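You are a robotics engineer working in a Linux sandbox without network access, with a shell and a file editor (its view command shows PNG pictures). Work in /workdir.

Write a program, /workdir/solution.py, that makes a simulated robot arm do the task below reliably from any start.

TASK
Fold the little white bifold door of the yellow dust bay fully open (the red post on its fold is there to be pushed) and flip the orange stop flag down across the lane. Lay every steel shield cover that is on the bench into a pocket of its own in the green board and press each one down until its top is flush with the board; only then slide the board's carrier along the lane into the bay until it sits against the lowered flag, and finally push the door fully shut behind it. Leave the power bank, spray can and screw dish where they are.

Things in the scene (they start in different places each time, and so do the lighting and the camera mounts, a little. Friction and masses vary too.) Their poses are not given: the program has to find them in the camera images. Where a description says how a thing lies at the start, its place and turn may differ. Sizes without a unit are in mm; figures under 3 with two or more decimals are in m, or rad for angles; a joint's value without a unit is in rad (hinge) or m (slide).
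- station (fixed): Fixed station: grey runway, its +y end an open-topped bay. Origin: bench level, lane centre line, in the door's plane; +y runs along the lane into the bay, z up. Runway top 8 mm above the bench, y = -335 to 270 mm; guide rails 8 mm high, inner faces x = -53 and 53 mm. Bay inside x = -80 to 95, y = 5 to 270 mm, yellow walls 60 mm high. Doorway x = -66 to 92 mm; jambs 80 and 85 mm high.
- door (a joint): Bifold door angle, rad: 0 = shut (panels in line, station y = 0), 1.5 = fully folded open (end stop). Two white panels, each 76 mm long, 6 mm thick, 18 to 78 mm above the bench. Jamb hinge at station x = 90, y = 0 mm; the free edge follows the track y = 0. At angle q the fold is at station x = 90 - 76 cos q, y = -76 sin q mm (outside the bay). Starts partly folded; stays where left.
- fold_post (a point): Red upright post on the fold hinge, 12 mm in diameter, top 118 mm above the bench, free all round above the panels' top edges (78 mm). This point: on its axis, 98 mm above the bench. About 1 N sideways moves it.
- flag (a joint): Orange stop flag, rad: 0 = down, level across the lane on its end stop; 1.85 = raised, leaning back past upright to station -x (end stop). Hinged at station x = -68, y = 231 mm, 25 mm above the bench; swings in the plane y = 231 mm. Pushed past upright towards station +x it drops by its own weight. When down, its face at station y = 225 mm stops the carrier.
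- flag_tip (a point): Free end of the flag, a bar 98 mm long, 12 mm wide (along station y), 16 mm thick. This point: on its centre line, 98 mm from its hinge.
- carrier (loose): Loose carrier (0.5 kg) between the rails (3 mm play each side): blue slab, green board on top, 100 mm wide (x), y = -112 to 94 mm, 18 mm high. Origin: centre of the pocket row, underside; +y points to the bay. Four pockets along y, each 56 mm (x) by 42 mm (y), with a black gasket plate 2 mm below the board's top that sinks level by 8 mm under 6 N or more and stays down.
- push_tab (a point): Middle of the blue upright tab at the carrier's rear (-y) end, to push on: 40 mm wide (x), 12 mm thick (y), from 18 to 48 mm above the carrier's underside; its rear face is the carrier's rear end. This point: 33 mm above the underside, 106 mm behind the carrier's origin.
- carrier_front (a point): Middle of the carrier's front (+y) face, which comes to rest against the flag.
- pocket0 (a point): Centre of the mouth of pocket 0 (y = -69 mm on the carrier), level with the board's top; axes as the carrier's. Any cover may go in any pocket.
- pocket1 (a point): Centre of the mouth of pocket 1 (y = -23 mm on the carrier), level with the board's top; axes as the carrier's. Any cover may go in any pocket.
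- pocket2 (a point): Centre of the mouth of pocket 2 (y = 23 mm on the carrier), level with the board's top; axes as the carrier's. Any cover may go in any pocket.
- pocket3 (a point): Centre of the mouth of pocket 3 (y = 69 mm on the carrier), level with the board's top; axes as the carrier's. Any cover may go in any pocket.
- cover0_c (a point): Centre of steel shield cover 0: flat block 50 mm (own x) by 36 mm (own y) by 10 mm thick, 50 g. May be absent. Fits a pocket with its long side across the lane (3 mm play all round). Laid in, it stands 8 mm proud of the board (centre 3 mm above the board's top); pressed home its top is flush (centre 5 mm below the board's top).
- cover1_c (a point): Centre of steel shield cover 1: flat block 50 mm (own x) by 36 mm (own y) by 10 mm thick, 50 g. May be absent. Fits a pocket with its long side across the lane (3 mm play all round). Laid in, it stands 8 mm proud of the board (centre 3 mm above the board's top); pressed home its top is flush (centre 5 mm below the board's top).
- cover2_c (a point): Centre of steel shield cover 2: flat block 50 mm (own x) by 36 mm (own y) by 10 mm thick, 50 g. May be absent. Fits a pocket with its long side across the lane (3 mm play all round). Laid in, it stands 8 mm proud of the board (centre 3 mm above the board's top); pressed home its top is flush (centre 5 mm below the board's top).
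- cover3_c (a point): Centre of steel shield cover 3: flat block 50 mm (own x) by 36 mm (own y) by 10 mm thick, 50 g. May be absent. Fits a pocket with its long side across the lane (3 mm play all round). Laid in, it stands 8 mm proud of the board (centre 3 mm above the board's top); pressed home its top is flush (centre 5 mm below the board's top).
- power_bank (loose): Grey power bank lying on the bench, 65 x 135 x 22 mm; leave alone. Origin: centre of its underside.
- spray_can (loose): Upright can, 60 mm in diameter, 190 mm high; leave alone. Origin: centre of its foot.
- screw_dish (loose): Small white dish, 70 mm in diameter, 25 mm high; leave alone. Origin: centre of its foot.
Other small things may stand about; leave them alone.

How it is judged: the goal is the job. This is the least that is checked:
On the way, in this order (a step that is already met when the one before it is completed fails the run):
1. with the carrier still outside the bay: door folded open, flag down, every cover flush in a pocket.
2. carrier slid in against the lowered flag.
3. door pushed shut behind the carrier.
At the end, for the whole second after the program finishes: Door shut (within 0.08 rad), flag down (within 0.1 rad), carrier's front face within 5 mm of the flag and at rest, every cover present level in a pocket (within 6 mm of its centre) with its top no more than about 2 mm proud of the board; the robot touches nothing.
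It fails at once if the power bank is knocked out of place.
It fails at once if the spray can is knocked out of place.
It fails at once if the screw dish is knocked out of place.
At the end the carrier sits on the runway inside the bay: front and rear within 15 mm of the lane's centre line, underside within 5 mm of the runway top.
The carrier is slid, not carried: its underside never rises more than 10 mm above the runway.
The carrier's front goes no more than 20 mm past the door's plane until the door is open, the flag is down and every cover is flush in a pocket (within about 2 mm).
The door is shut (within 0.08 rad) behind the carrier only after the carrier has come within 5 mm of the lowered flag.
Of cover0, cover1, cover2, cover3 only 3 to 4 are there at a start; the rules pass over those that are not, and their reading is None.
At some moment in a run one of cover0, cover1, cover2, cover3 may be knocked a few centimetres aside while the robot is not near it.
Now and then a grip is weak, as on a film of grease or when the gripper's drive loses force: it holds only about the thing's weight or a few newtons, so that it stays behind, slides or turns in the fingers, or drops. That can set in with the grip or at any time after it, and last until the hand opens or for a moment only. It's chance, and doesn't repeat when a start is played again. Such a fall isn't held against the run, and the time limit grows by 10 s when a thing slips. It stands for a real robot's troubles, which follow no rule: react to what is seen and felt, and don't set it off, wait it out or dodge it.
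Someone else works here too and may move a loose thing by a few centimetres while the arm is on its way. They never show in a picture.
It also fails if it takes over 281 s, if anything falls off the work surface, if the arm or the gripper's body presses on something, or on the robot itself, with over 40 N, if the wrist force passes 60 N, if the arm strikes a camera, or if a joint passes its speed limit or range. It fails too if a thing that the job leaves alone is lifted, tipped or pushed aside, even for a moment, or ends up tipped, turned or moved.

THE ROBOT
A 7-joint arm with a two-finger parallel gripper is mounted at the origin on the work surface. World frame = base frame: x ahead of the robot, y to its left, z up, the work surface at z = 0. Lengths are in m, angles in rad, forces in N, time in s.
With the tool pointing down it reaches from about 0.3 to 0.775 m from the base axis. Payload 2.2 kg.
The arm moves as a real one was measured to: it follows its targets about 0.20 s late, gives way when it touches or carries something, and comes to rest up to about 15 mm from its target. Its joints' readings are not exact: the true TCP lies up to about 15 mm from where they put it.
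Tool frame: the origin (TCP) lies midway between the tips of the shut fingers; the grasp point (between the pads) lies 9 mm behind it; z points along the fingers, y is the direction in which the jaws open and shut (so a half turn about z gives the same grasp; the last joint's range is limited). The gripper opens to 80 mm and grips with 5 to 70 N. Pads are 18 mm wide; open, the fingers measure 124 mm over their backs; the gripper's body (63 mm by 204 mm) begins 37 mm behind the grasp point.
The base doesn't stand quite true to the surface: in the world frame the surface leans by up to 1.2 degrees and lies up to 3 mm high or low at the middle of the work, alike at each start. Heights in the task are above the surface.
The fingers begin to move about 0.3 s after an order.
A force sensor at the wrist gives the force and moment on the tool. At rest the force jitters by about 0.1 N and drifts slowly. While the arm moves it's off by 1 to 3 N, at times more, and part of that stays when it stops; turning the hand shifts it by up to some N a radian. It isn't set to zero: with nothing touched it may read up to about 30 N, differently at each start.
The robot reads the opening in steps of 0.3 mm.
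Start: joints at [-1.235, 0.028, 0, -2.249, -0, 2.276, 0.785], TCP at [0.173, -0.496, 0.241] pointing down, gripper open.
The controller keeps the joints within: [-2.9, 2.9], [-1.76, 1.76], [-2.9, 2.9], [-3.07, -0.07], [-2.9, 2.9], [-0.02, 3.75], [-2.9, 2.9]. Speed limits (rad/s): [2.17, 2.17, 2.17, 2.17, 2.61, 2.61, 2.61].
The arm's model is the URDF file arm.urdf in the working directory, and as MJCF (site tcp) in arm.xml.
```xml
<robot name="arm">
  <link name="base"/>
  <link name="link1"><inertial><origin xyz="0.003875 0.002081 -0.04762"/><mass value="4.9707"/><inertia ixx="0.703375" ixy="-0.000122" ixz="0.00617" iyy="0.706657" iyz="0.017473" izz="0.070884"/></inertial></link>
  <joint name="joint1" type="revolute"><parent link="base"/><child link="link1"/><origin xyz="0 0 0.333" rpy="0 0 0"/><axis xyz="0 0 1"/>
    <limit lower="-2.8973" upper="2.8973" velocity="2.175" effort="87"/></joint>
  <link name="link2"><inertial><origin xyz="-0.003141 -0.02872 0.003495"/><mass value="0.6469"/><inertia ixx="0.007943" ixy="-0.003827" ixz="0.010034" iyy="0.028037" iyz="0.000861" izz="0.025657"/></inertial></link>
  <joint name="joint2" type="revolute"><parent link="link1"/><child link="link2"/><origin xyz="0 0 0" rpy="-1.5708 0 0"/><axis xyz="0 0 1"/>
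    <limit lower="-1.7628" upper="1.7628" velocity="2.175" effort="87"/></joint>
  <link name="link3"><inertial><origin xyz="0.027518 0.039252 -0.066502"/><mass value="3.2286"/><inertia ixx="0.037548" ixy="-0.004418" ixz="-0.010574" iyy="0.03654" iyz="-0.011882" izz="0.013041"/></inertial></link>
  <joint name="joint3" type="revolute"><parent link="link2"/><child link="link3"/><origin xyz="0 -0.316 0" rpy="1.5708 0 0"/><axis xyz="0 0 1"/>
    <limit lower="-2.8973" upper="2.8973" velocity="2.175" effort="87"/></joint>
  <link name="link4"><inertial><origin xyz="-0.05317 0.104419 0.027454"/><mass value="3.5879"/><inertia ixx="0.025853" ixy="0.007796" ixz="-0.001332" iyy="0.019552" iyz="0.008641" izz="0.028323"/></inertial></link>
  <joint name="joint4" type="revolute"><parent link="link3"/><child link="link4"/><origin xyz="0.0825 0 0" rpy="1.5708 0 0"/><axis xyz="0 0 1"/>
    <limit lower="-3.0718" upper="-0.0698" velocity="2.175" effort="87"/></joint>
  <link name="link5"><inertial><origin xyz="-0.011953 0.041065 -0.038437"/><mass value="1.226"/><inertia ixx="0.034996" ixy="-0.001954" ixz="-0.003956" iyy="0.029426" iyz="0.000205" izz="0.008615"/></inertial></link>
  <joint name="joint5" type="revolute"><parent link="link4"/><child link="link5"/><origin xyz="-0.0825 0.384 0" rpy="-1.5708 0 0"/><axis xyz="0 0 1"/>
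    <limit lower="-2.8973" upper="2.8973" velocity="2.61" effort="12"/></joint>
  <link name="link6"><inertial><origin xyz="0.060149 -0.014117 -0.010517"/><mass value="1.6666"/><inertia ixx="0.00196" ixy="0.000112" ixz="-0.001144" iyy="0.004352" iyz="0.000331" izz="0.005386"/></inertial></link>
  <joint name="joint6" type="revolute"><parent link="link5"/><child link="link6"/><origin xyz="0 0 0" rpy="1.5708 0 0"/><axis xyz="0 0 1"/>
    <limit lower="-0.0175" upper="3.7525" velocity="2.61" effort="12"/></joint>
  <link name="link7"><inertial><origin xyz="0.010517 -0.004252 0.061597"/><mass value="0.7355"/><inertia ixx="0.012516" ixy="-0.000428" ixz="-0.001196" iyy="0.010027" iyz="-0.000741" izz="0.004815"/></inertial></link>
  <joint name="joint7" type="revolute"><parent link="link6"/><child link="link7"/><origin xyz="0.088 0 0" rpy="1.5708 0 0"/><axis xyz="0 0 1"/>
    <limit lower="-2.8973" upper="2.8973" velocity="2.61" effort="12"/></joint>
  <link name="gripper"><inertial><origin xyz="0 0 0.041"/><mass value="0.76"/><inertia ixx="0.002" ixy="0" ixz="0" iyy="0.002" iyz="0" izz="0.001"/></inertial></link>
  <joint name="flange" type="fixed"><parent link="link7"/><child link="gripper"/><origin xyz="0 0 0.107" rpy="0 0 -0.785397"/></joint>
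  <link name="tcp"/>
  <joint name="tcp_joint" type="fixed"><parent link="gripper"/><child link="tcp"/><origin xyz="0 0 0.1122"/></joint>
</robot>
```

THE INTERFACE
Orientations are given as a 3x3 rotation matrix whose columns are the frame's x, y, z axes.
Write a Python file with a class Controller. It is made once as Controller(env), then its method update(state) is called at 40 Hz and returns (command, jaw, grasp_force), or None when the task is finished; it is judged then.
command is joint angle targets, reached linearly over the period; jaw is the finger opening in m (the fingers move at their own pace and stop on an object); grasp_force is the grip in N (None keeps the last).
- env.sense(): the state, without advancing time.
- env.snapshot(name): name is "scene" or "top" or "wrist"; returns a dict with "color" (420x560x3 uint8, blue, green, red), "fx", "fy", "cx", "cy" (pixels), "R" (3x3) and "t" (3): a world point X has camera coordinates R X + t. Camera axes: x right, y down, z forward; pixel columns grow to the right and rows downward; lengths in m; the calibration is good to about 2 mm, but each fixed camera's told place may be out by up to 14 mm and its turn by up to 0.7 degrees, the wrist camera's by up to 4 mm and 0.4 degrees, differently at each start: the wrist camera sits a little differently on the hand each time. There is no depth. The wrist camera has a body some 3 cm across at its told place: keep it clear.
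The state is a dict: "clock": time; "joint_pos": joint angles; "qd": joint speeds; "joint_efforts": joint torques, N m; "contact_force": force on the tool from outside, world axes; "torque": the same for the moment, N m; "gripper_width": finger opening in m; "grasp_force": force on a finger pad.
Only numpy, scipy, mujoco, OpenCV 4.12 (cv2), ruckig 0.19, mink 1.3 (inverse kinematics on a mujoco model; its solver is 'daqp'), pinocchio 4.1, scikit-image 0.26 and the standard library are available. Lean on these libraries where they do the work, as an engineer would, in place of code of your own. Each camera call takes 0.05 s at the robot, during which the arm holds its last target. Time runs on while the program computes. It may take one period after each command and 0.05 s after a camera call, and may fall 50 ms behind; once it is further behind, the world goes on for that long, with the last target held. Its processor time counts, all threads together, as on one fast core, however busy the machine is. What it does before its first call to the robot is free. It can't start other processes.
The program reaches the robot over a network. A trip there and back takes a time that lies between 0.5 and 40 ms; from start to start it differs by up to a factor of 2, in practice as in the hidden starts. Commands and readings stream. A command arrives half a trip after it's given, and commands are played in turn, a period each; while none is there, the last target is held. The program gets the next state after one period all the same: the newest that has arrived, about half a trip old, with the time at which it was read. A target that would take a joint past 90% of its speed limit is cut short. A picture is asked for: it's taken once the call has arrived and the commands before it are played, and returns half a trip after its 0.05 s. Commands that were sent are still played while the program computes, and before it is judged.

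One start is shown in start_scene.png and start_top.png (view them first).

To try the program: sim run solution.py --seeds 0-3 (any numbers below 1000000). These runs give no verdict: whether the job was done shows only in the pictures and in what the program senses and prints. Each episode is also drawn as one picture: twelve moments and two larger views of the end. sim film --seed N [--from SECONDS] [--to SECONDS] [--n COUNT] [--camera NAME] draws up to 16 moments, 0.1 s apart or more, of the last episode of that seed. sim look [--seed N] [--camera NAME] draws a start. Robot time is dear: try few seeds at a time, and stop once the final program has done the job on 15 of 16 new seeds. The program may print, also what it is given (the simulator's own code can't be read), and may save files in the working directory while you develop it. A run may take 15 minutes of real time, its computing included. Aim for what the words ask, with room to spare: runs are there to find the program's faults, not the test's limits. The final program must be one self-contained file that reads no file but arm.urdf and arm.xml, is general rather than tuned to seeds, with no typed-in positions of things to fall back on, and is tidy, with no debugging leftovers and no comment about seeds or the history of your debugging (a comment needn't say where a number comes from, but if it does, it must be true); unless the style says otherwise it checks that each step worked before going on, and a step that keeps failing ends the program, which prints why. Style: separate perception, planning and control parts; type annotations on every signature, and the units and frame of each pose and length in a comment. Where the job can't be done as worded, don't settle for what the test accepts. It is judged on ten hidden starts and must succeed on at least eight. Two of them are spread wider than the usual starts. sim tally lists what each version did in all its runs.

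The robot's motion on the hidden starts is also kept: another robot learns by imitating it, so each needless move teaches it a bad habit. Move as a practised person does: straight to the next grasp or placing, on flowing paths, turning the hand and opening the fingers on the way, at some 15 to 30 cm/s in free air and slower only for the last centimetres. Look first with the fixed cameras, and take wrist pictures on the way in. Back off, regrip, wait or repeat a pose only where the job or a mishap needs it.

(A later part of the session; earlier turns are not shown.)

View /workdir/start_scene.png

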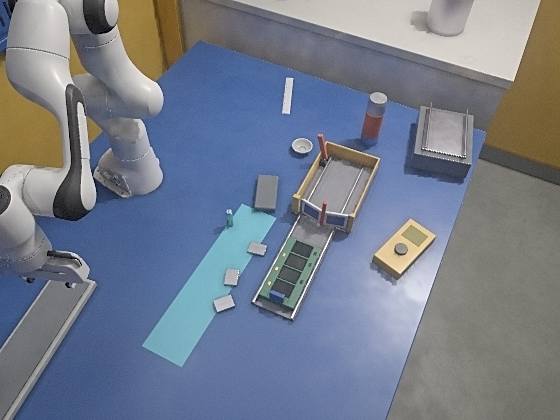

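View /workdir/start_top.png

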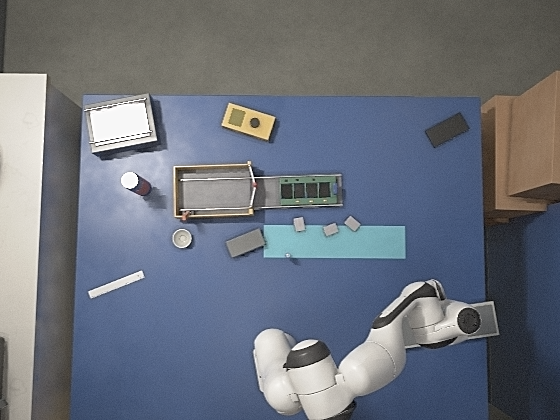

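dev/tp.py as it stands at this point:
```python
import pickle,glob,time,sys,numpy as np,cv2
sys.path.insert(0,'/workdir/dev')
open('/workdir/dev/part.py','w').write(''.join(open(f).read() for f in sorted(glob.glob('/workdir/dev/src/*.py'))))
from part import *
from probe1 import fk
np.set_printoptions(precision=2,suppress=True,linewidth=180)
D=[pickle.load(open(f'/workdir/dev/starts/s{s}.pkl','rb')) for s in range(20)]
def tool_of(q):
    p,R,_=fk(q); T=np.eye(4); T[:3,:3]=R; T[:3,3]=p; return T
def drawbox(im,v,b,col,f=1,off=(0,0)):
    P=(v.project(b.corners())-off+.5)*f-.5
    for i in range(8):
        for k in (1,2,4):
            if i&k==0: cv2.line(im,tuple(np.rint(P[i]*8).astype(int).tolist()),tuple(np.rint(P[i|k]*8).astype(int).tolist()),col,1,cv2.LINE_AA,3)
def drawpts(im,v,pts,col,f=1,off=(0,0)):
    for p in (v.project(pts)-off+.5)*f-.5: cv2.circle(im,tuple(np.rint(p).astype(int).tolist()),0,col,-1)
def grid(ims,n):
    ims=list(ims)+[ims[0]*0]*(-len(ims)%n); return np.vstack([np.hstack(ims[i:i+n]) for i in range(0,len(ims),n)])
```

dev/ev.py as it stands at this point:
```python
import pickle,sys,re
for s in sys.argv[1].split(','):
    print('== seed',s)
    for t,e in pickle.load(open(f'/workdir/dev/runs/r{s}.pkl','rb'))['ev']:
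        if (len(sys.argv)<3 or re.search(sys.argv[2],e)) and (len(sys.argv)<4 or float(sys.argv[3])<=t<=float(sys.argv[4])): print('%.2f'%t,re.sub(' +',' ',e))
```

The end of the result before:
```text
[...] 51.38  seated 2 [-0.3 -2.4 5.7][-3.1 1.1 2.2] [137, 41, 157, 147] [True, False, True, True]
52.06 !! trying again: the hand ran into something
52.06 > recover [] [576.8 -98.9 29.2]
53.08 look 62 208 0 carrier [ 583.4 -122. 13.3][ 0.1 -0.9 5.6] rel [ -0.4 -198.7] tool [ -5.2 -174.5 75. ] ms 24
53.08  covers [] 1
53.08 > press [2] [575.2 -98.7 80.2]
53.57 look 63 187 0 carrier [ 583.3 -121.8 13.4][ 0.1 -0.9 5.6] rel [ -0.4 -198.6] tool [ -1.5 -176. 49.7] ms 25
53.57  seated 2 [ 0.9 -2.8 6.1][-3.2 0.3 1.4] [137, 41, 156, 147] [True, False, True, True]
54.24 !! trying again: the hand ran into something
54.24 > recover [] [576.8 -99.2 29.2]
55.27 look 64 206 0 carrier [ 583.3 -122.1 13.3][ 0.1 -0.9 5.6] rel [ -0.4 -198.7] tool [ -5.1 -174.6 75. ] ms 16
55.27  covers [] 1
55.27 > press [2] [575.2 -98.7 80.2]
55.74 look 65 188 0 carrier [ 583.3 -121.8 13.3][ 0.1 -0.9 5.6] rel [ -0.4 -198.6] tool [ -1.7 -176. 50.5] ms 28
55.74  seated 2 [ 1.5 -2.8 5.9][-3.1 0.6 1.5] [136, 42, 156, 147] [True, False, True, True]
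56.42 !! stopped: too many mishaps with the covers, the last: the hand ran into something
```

```bash
cd /workdir; cat > dev/vw.py <<'E'
from tp import *
def load(s): return pickle.load(open(f'/workdir/dev/runs/r{s}.pkl','rb'))
def scene_of(d): return Scene(d['station'].copy(),d['carrier'].copy(),d['door'],d['flag'],[Cover(p.copy()) for p in d['loose']],[Pocket(p) for p in d['pockets']],[Box(*b) for b in d['by']])
def view_of(p): return WristView(p['shot'],p['mount'],p['err'],p['opening'],p['held'])
if __name__=='__main__':
    ims=[]
    for a in sys.argv[1:]:
      s,ks=a.split(':'); L=load(s)
      for k in map(int,ks.split(',')):
        p=L['pics'][k]; im=p['shot']['color'].copy()
        if 'after' in p:
            v=view_of(p); sc=scene_of(p['after'])
            for b in [*BAY,TAB.moved(sc.carrier),post_box(sc.door),flag_box(sc.flag),*sc.bystanders]: 
                if apply(v.from_world,b.moved(sc.station).corners())[:,2].min()>.02: drawbox(im,v,b.moved(sc.station),(0,0,255))
            drawpts(im,v,POCKET_RIMS.moved(sc.station@sc.carrier).points,(0,255,255))
            if p['held'] is not None: drawpts(im,v,COVER_RIM.moved(v.tool@p['held']).points,(255,0,255))
        cv2.putText(im,f"{s}:{k} {p.get('phase')}",(5,20),0,.6,(0,255,0),2); ims.append(im)
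    cv2.imwrite('/workdir/dev/m.png',grid(ims,3))
E
python dev/vw.py 1:3,5,7,10,28,29,33,38,47,48,55,57
```

View /workdir/dev/m.png

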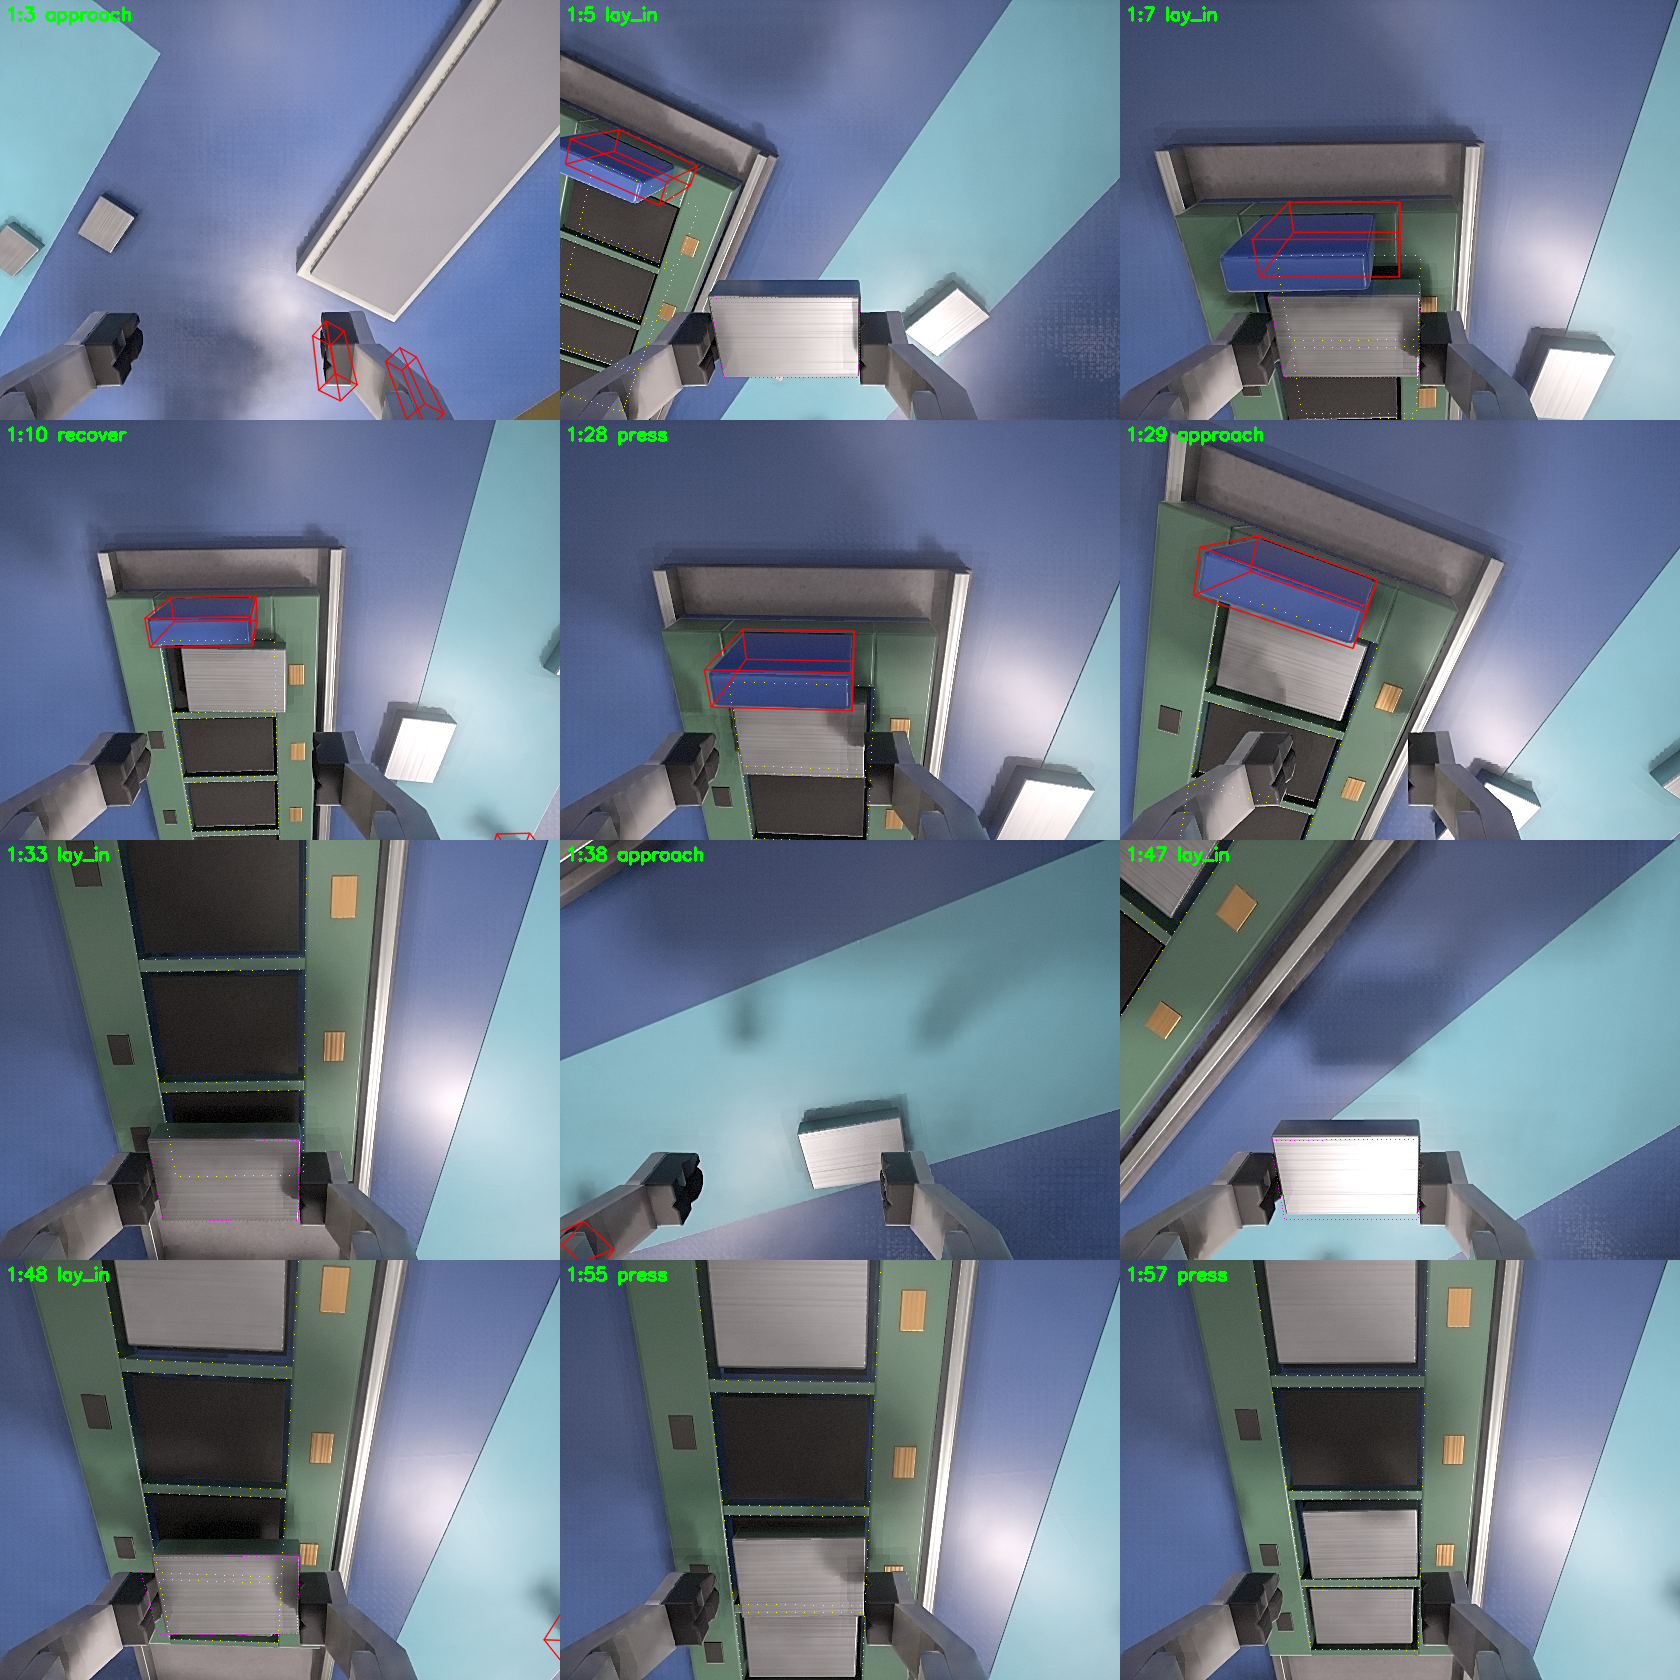

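```bash
cd /workdir; cat > dev/tr.py <<'E'
from vw import *
np.set_printoptions(precision=1,suppress=True,linewidth=200,floatmode='fixed')
L=load(sys.argv[1]); T=L['ticks']; tt=np.array([x[1] for x in T]); R=np.array([x[2] for x in T]); step=int(sys.argv[2])
for a in sys.argv[3:]:
  t0,t1=map(float,a.split('-')); print()
  for st,t,ref,u,f,jaw,ph in T[::step]:
    if t0<=t<=t1:
        P=tool_of(st['joint_pos']); due=np.array([np.interp(st['clock']-.1,tt,R[:,k]) for k in range(6)]); c=to_coords(P)
        print('%.3f'%st['clock'],ph,P[:3,3]*1000,'err',(P[:3,3]-due[:3])*1000,(c[3:]-due[3:])*57.3,'F',f,'jaw %.0f %.1f %.0f'%(jaw*1000,st['gripper_width']*1000,st['grasp_force']))
E
python dev/tr.py 1 2 29.2-31 33.3-33.9 44.8-45.6
```

```text

29.217 take [ 373.2 -217.1   34.9] err [-0.1  0.5  0.2] [-0.1 -0.0 -0.0] F [0.1 0.2 0.1] jaw 66 66.0 0
29.267 take [ 373.2 -217.1   34.6] err [-0.2  0.4  0.8] [-0.1 -0.0 -0.0] F [-0.0 -0.2  0.5] jaw 66 66.0 0
29.317 take [ 373.1 -217.1   33.2] err [-0.2  0.4  1.7] [-0.2 -0.0 -0.0] F [-0.1 -0.2  0.7] jaw 66 66.0 0
29.367 take [ 373.0 -217.3   30.0] err [-0.3  0.2  2.2] [-0.2 -0.1 -0.1] F [0.1 0.5 0.3] jaw 66 66.0 0
29.417 take [ 372.9 -217.5   25.5] err [-0.4 -0.0  2.1] [-0.2 -0.1 -0.1] F [ 0.1  0.1 -0.2] jaw 66 66.0 0
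29.467 take [ 372.8 -217.6   20.5] err [-0.5 -0.1  1.7] [-0.2 -0.0 -0.0] F [-0.0  0.1 -0.4] jaw 66 66.0 0
29.517 take [ 372.7 -217.6   15.7] err [-0.6 -0.2  1.3] [-0.2 -0.0 -0.0] F [ 0.1 -0.1 -0.7] jaw 66 66.0 0
29.567 take [ 372.8 -217.6   11.3] err [-0.5 -0.2  0.8] [-0.2 -0.0  0.0] F [ 0.4 -0.2 -0.7] jaw 66 66.0 0
29.617 take [ 372.9 -217.6    8.2] err [-0.4 -0.1  0.2] [-0.2  0.0  0.0] F [-0.1 -0.1 -0.7] jaw 66 66.0 0
29.667 take [ 373.0 -217.5    6.7] err [-0.3 -0.0  0.2] [-0.1  0.0  0.0] F [0.2 0.1 0.1] jaw 66 66.0 0
29.717 take [ 373.3 -217.5    6.1] err [-0.0  0.0  0.8] [-0.1  0.0  0.0] F [-0.1  0.0  0.8] jaw 66 66.0 0
29.767 take [ 373.6 -217.5    5.5] err [0.2 0.0 1.5] [-0.1 -0.0 -0.0] F [-0.4  0.0  0.6] jaw 66 66.0 0
29.817 take [ 373.7 -217.5    4.8] err [0.4 0.0 2.0] [-0.1 -0.0 -0.0] F [-0.2 -0.0  0.5] jaw 66 66.0 0
29.867 take [ 373.7 -217.4    3.8] err [0.4 0.0 2.3] [-0.1 -0.0 -0.1] F [0.0 0.1 1.2] jaw 66 66.0 0
29.917 take [ 373.6 -217.4    2.6] err [0.3 0.1 2.3] [-0.1 -0.0 -0.1] F [-0.1 -0.4  1.0] jaw 66 66.0 0
29.967 take [ 373.4 -217.4    1.3] err [0.1 0.1 2.2] [-0.1 -0.0 -0.0] F [0.1 0.2 1.0] jaw 66 66.0 0
30.017 take [ 373.3 -217.4   -0.2] err [-0.0  0.1  2.0] [-0.1 -0.0 -0.0] F [-4.5  5.4 20.4] jaw 66 66.0 12
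30.067 take [ 373.5 -217.4   -0.0] err [0.1 0.1 3.4] [-0.2 -0.0 -0.1] F [-1.4  0.2  3.5] jaw 0 66.0 1
30.117 take [ 373.5 -217.4   -0.1] err [0.2 0.1 4.6] [-0.3 -0.0 -0.1] F [-3.7  2.2 10.1] jaw 0 66.0 5
30.167 take [ 373.6 -217.4   -0.0] err [0.3 0.1 5.3] [-0.3 -0.0 -0.2] F [-2.8  1.4  5.5] jaw 0 66.0 3
30.217 take [ 373.7 -217.4    0.0] err [0.4 0.0 4.9] [-0.3 -0.1 -0.2] F [-0.5  0.1  1.0] jaw 0 66.0 0
30.267 take [ 373.8 -217.5    0.3] err [ 0.5 -0.0  3.8] [-0.3 -0.1 -0.2] F [-0.1  0.1  0.3] jaw 0 66.0 0
30.317 take [ 374.0 -217.6    1.0] err [ 0.7 -0.1  2.4] [-0.3 -0.1 -0.2] F [-0.3  0.1  0.5] jaw 0 66.0 0
30.367 take [ 374.2 -217.6    1.9] err [ 0.9 -0.1  1.4] [-0.2 -0.1 -0.3] F [ 0.1 -0.0  1.0] jaw 0 65.4 0
30.417 take [ 374.3 -217.5    2.4] err [ 1.0 -0.1  0.7] [-0.2 -0.1 -0.2] F [0.3 0.1 1.1] jaw 0 62.0 0
30.467 take [ 374.2 -217.5    2.3] err [0.9 0.0 0.4] [-0.2 -0.1 -0.2] F [0.1 0.2 0.4] jaw 0 57.4 0
30.517 take [ 374.1 -217.4    2.3] err [0.8 0.1 0.3] [-0.2 -0.1 -0.2] F [-0.1  0.1  0.4] jaw 0 52.8 0
30.567 lay_in [ 374.1 -217.4    2.3] err [0.7 0.1 0.3] [-0.2 -0.1 -0.2] F [-0.1  0.1  0.7] jaw 0 49.7 25
30.617 lay_in [ 374.1 -217.4    2.3] err [0.8 0.1 0.3] [-0.2 -0.1 -0.2] F [-0.0  0.1  0.4] jaw 0 49.7 25
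30.667 lay_in [ 374.1 -217.4    2.3] err [0.8 0.1 0.3] [-0.1 -0.1 -0.2] F [0.1 0.1 0.2] jaw 0 49.7 25
30.717 lay_in [ 374.1 -217.4    2.3] err [0.8 0.1 0.2] [-0.1 -0.1 -0.2] F [ 0.2  0.2 -0.3] jaw 0 49.7 25
30.767 lay_in [ 374.1 -217.3    2.6] err [ 0.8  0.2 -0.3] [-0.1 -0.1 -0.2] F [-0.3  0.1 -0.9] jaw 0 50.0 8
30.817 lay_in [ 374.2 -217.2    4.1] err [ 0.9  0.3 -1.2] [ 0.0 -0.0 -0.1] F [-0.0 -0.4 -0.7] jaw 0 50.0 4
30.867 lay_in [ 374.3 -217.1    7.6] err [ 0.9  0.3 -2.2] [ 0.1 -0.0 -0.1] F [-0.5 -0.4 -0.7] jaw 0 50.0 4
30.917 recover [ 374.9 -217.1   13.5] err [ 0.9  0.0 -2.4] [ 0.2 -0.0 -0.1] F [ 0.3 -0.4 -0.1] jaw 60 43.9 0
30.967 recover [ 376.4 -216.7   21.1] err [ 0.6 -0.7 -1.9] [ 0.3 -0.0 -0.1] F [-0.1 -0.3 -0.0] jaw 60 34.1 0

33.317 take [ 375.7 -212.2   16.5] err [0.8 1.3 0.1] [-0.0 -0.0 -0.0] F [ 0.2 -0.0 -0.4] jaw 66 66.0 0
33.367 take [ 375.5 -212.1   11.6] err [ 0.6  1.3 -0.5] [-0.1  0.0  0.0] F [-0.1  0.2 -0.7] jaw 66 66.0 0
33.417 take [ 375.2 -212.3    7.7] err [ 0.3  1.2 -1.2] [-0.2  0.0  0.1] F [-0.1  0.3 -0.9] jaw 66 66.0 0
33.467 take [ 374.9 -212.5    5.4] err [ 0.0  1.0 -1.6] [-0.2  0.0  0.1] F [ 0.1  0.2 -0.3] jaw 66 66.0 0
33.517 take [ 374.8 -212.8    4.5] err [-0.1  0.7 -1.2] [-0.1  0.0  0.1] F [-0.2 -0.0  0.3] jaw 66 66.0 0
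33.567 take [ 374.9 -213.0    4.1] err [ 0.0  0.4 -0.4] [-0.1  0.0  0.0] F [-0.3  0.1  0.7] jaw 66 66.0 0
33.617 take [ 375.0 -213.3    3.7] err [0.1 0.2 0.4] [-0.1  0.0 -0.0] F [ 0.1 -0.1  0.8] jaw 66 66.0 0
33.667 take [ 375.0 -213.5    3.0] err [0.2 0.0 1.0] [-0.1 -0.0 -0.0] F [0.1 0.1 0.6] jaw 66 66.0 0
33.717 take [ 375.0 -213.6    2.1] err [ 0.1 -0.1  1.3] [-0.1 -0.0 -0.0] F [ 0.4 -0.0  0.8] jaw 66 66.0 0
33.767 take [ 374.9 -213.6    0.9] err [ 0.0 -0.2  1.4] [-0.1 -0.0 -0.0] F [ 0.5 -0.0  0.5] jaw 66 66.0 0
33.817 recover [ 374.9 -213.6   -0.1] err [-0.0 -0.1  1.7] [-0.1 -0.0 -0.1] F [-10.5   7.6  27.8] jaw 76 66.0 14
33.867 recover [ 374.9 -213.6   -0.0] err [ 0.1 -0.1  3.0] [-0.2 -0.0 -0.1] F [-3.4  2.6 10.1] jaw 76 66.0 5

44.833 press [581.5 -97.8  48.5] err [ 1.6 -0.6  0.9] [-0.1  0.0 -0.2] F [ 0.0 -0.1  0.6] jaw 18 44.8 0
44.883 press [581.3 -97.9  49.0] err [ 1.4 -0.6  0.9] [-0.1 -0.0 -0.1] F [-0.2 -0.2  0.5] jaw 18 39.9 0
44.933 press [580.7 -97.6  48.4] err [ 0.8 -0.3  0.8] [-0.1 -0.1 -0.0] F [-0.0  0.3 -0.1] jaw 18 34.7 0
44.983 press [580.0 -97.1  47.0] err [-0.0  0.4  0.5] [-0.1 -0.0  0.1] F [ 0.0  0.0 -0.5] jaw 18 29.8 0
45.033 press [579.5 -96.8  45.4] err [-0.6  1.0  0.3] [-0.1  0.1  0.2] F [-0.1  0.0 -0.4] jaw 18 24.9 0
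45.083 press [579.1 -96.8  43.9] err [-1.1  1.2  0.1] [-0.0  0.1  0.2] F [-0.6  0.3 -0.0] jaw 18 20.6 0
45.133 press [579.0 -97.2  42.6] err [-1.4  1.2  0.1] [-0.0  0.2  0.2] F [-0.1 -0.0  0.1] jaw 18 19.0 0
45.183 press [578.9 -97.6  41.7] err [-1.6  0.9  0.1] [-0.0  0.2  0.1] F [-0.1 -0.4  0.0] jaw 18 18.4 0
45.233 press [578.6 -98.2  41.1] err [-1.8  0.4 -0.0] [0.0 0.2 0.2] F [-0.3 -0.5  0.4] jaw 18 18.1 0
45.283 press [578.2 -98.2  40.1] err [-2.3  0.3 -0.2] [-0.0  0.2  0.2] F [0.2 0.3 1.3] jaw 18 18.1 0
45.333 press [577.6 -98.1  37.9] err [-2.9  0.4 -1.0] [-0.0  0.2  0.3] F [-0.3 -0.0  0.6] jaw 18 18.1 0
45.383 press [577.5 -98.2  35.5] err [-3.0  0.4 -1.9] [-0.0  0.2  0.3] F [-0.5  0.9  5.7] jaw 18 18.1 3
45.433 press [577.5 -98.2  33.6] err [-3.0  0.4 -2.3] [-0.0  0.2  0.3] F [-0.7  1.0  6.2] jaw 18 18.1 3
45.483 press [577.5 -98.1  31.8] err [-3.1  0.4 -2.5] [-0.0  0.2  0.3] F [0.0 1.1 6.2] jaw 18 18.1 3
45.533 press [577.5 -98.1  29.9] err [-3.1  0.4 -3.0] [-0.0  0.2  0.3] F [0.7 1.0 6.2] jaw 18 18.1 3
45.583 recover [577.7 -98.1  29.5] err [-2.9  0.4 -2.2] [-0.0  0.2  0.3] F [-3.9  1.0  8.9] jaw 60 18.1 3
```

```bash
cd /workdir; python dev/tr.py 1 3 37.3-38.4 | cut -c1-140; cat > dev/t8.py <<'E'
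from vw import *
for s in sys.argv[1].split(','):
  L=load(s)
  for k,p in enumerate(L['pics']):
    if p.get('held') is None: continue
    v=view_of(p); h=p['held'].copy(); h=planar(0,0,-.009)@POINTING_DOWN@planar(0,0,0,round(yaw_of(POINTING_DOWN@h)/(np.pi/2))*np.pi/2); st=v.tool@h
    E=COVER_RIM.moved(h); rear=E.outward[:,0]<-.5
    pl=lambda q:v.tool@rigid(q[:3],q[3:])@h
    f=align(v,[Cue(E.subset(~rear).moved(v.tool),v.bgr[2],10),Cue(E.subset(rear).moved(v.tool),v.steel,6)],lambda q,P:apply(pl(q)@inverse(st),P),(.004,.002,.004,.003,.02,.02),(12,6,3,2))
    o=np.r_[E.outward[~rear],E.outward[rear]]
    print(s,k,(inverse(v.tool)@pl(f.params))[:3,3]*1000,f.params[3:]*57.3,[round(float(f.matched[o@d>.5].mean()),2) for d in ((1,0,0),(-1,0,0),(0,1,0),(0,-1,0))])
E
python dev/t8.py 1
```

```text

37.325 take [ 375.1 -212.9    1.9] err [ 0.8  0.3 -0.2] [-0.1 -0.0 -0.2] F [0.0 0.2 0.5] jaw 0 55.3 0
37.400 lay_in [ 375.0 -212.8    1.9] err [ 0.7  0.3 -0.2] [-0.1 -0.0 -0.2] F [0.1 0.0 0.7] jaw 0 49.7 25
37.475 lay_in [ 375.0 -212.9    1.9] err [ 0.7  0.3 -0.2] [-0.1 -0.0 -0.2] F [-0.1  0.0  0.3] jaw 0 49.7 25
37.550 lay_in [ 375.0 -212.8    1.9] err [ 0.8  0.3 -0.3] [-0.0 -0.0 -0.2] F [ 0.0  0.1 -0.4] jaw 0 49.7 25
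37.625 lay_in [ 375.1 -212.8    2.8] err [ 0.8  0.4 -1.3] [ 0.1 -0.0 -0.2] F [ 0.3  0.1 -0.7] jaw 0 49.7 25
37.700 lay_in [ 375.2 -212.8    7.2] err [ 0.9  0.3 -2.8] [ 0.2  0.0 -0.1] F [-0.4  0.1 -0.6] jaw 0 49.7 25
37.775 lay_in [ 376.3 -212.7   16.5] err [ 0.6 -0.3 -3.0] [ 0.2  0.0 -0.1] F [-0.1  0.1 -0.3] jaw 0 49.7 25
37.850 lay_in [ 380.1 -211.4   28.4] err [-0.1 -1.6 -1.9] [ 0.3  0.0 -0.1] F [-0.5 -1.1  0.8] jaw 0 49.7 25
37.925 lay_in [ 387.9 -207.3   39.6] err [-0.9 -2.2 -0.2] [ 0.2  0.0 -0.1] F [-0.9 -0.1  1.4] jaw 0 49.7 25
38.000 lay_in [ 400.4 -200.0   47.0] err [-1.2 -1.9  1.3] [ 0.1 -0.0 -0.1] F [-0.1  0.0  0.5] jaw 0 49.7 25
38.075 lay_in [ 416.5 -189.9   49.0] err [-0.6 -0.6  1.6] [ 0.0 -0.0 -0.1] F [-0.0  0.6 -0.5] jaw 0 49.7 25
38.150 lay_in [ 433.8 -179.1   47.9] err [0.1 1.1 0.3] [-0.0  0.0 -0.1] F [ 0.9  0.8 -0.5] jaw 0 49.7 14
38.225 lay_in [ 450.5 -169.0   46.4] err [ 0.3  1.9 -1.2] [-0.1  0.1 -0.0] F [ 1.1  0.0 -0.6] jaw 0 50.0 4
38.350 lay_in [ 477.7 -154.7   45.7] err [-0.0  0.9 -1.9] [-0.3  0.1  0.0] F [ 0.5 -0.6  0.7] jaw 0 49.7 25
1 5 [ 0.11 -0.4  -7.85] [-0.01  0.03 -0.14] [0.82, 0.91, 0.96, 1.0]
1 6 [ 1.17 -0.07 -8.41] [-0.01 -0.88 -0.75] [1.0, 0.97, 0.96, 0.96]
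1 7 [ 1.11 -0.09 -8.65] [-0.02  0.   -0.19] [0.7, 1.0, 1.0, 0.96]
1 8 [ 0.87 -0.07 -8.46] [-0.03  0.03 -0.04] [0.85, 1.0, 1.0, 1.0]
1 9 [ 0.88 -0.06 -8.51] [-0.02  0.12 -0.01] [0.91, 0.97, 1.0, 0.96]
1 25 [-2.23  0.03 -7.76] [-0.   -0.69 -0.11] [0.3, 0.73, 1.0, 0.78]
1 26 [-1.87  0.04 -7.98] [-0.03 -0.65  0.5 ] [0.91, 0.73, 0.87, 0.7]
1 27 [-1.87  0.1  -7.93] [-0.03 -0.91  0.63] [1.0, 0.67, 0.91, 0.91]
1 31 [-0.7  -0.33 -8.8 ] [ 0.03 -0.28 -0.55] [0.97, 1.0, 0.96, 1.0]
1 32 [ 0.78 -0.02 -9.36] [-0.01  0.1   0.02] [1.0, 0.03, 1.0, 0.83]
1 33 [ 0.93 -0.01 -9.5 ] [-0.01  0.31 -0.  ] [1.0, 0.03, 1.0, 0.87]
1 34 [ 0.95 -0.01 -9.5 ] [-0.01  0.34 -0.02] [1.0, 0.03, 1.0, 0.87]
1 35 [ 0.95 -0.01 -9.5 ] [-0.01  0.32 -0.02] [1.0, 0.03, 1.0, 0.87]
1 47 [-1.65 -0.4  -5.22] [ 0.    0.2  -0.43] [1.0, 1.0, 1.0, 1.0]
1 48 [-0.53 -0.11 -5.94] [-0.01 -0.95 -0.06] [1.0, 0.94, 0.96, 0.7]
1 53 [-0.14  0.01 -8.27] [-0.   -4.04 -0.23] [0.97, 0.73, 1.0, 0.96]
1 54 [-0.17 -0.02 -8.33] [ 0.   -4.12 -0.34] [0.64, 0.7, 1.0, 0.91]
```

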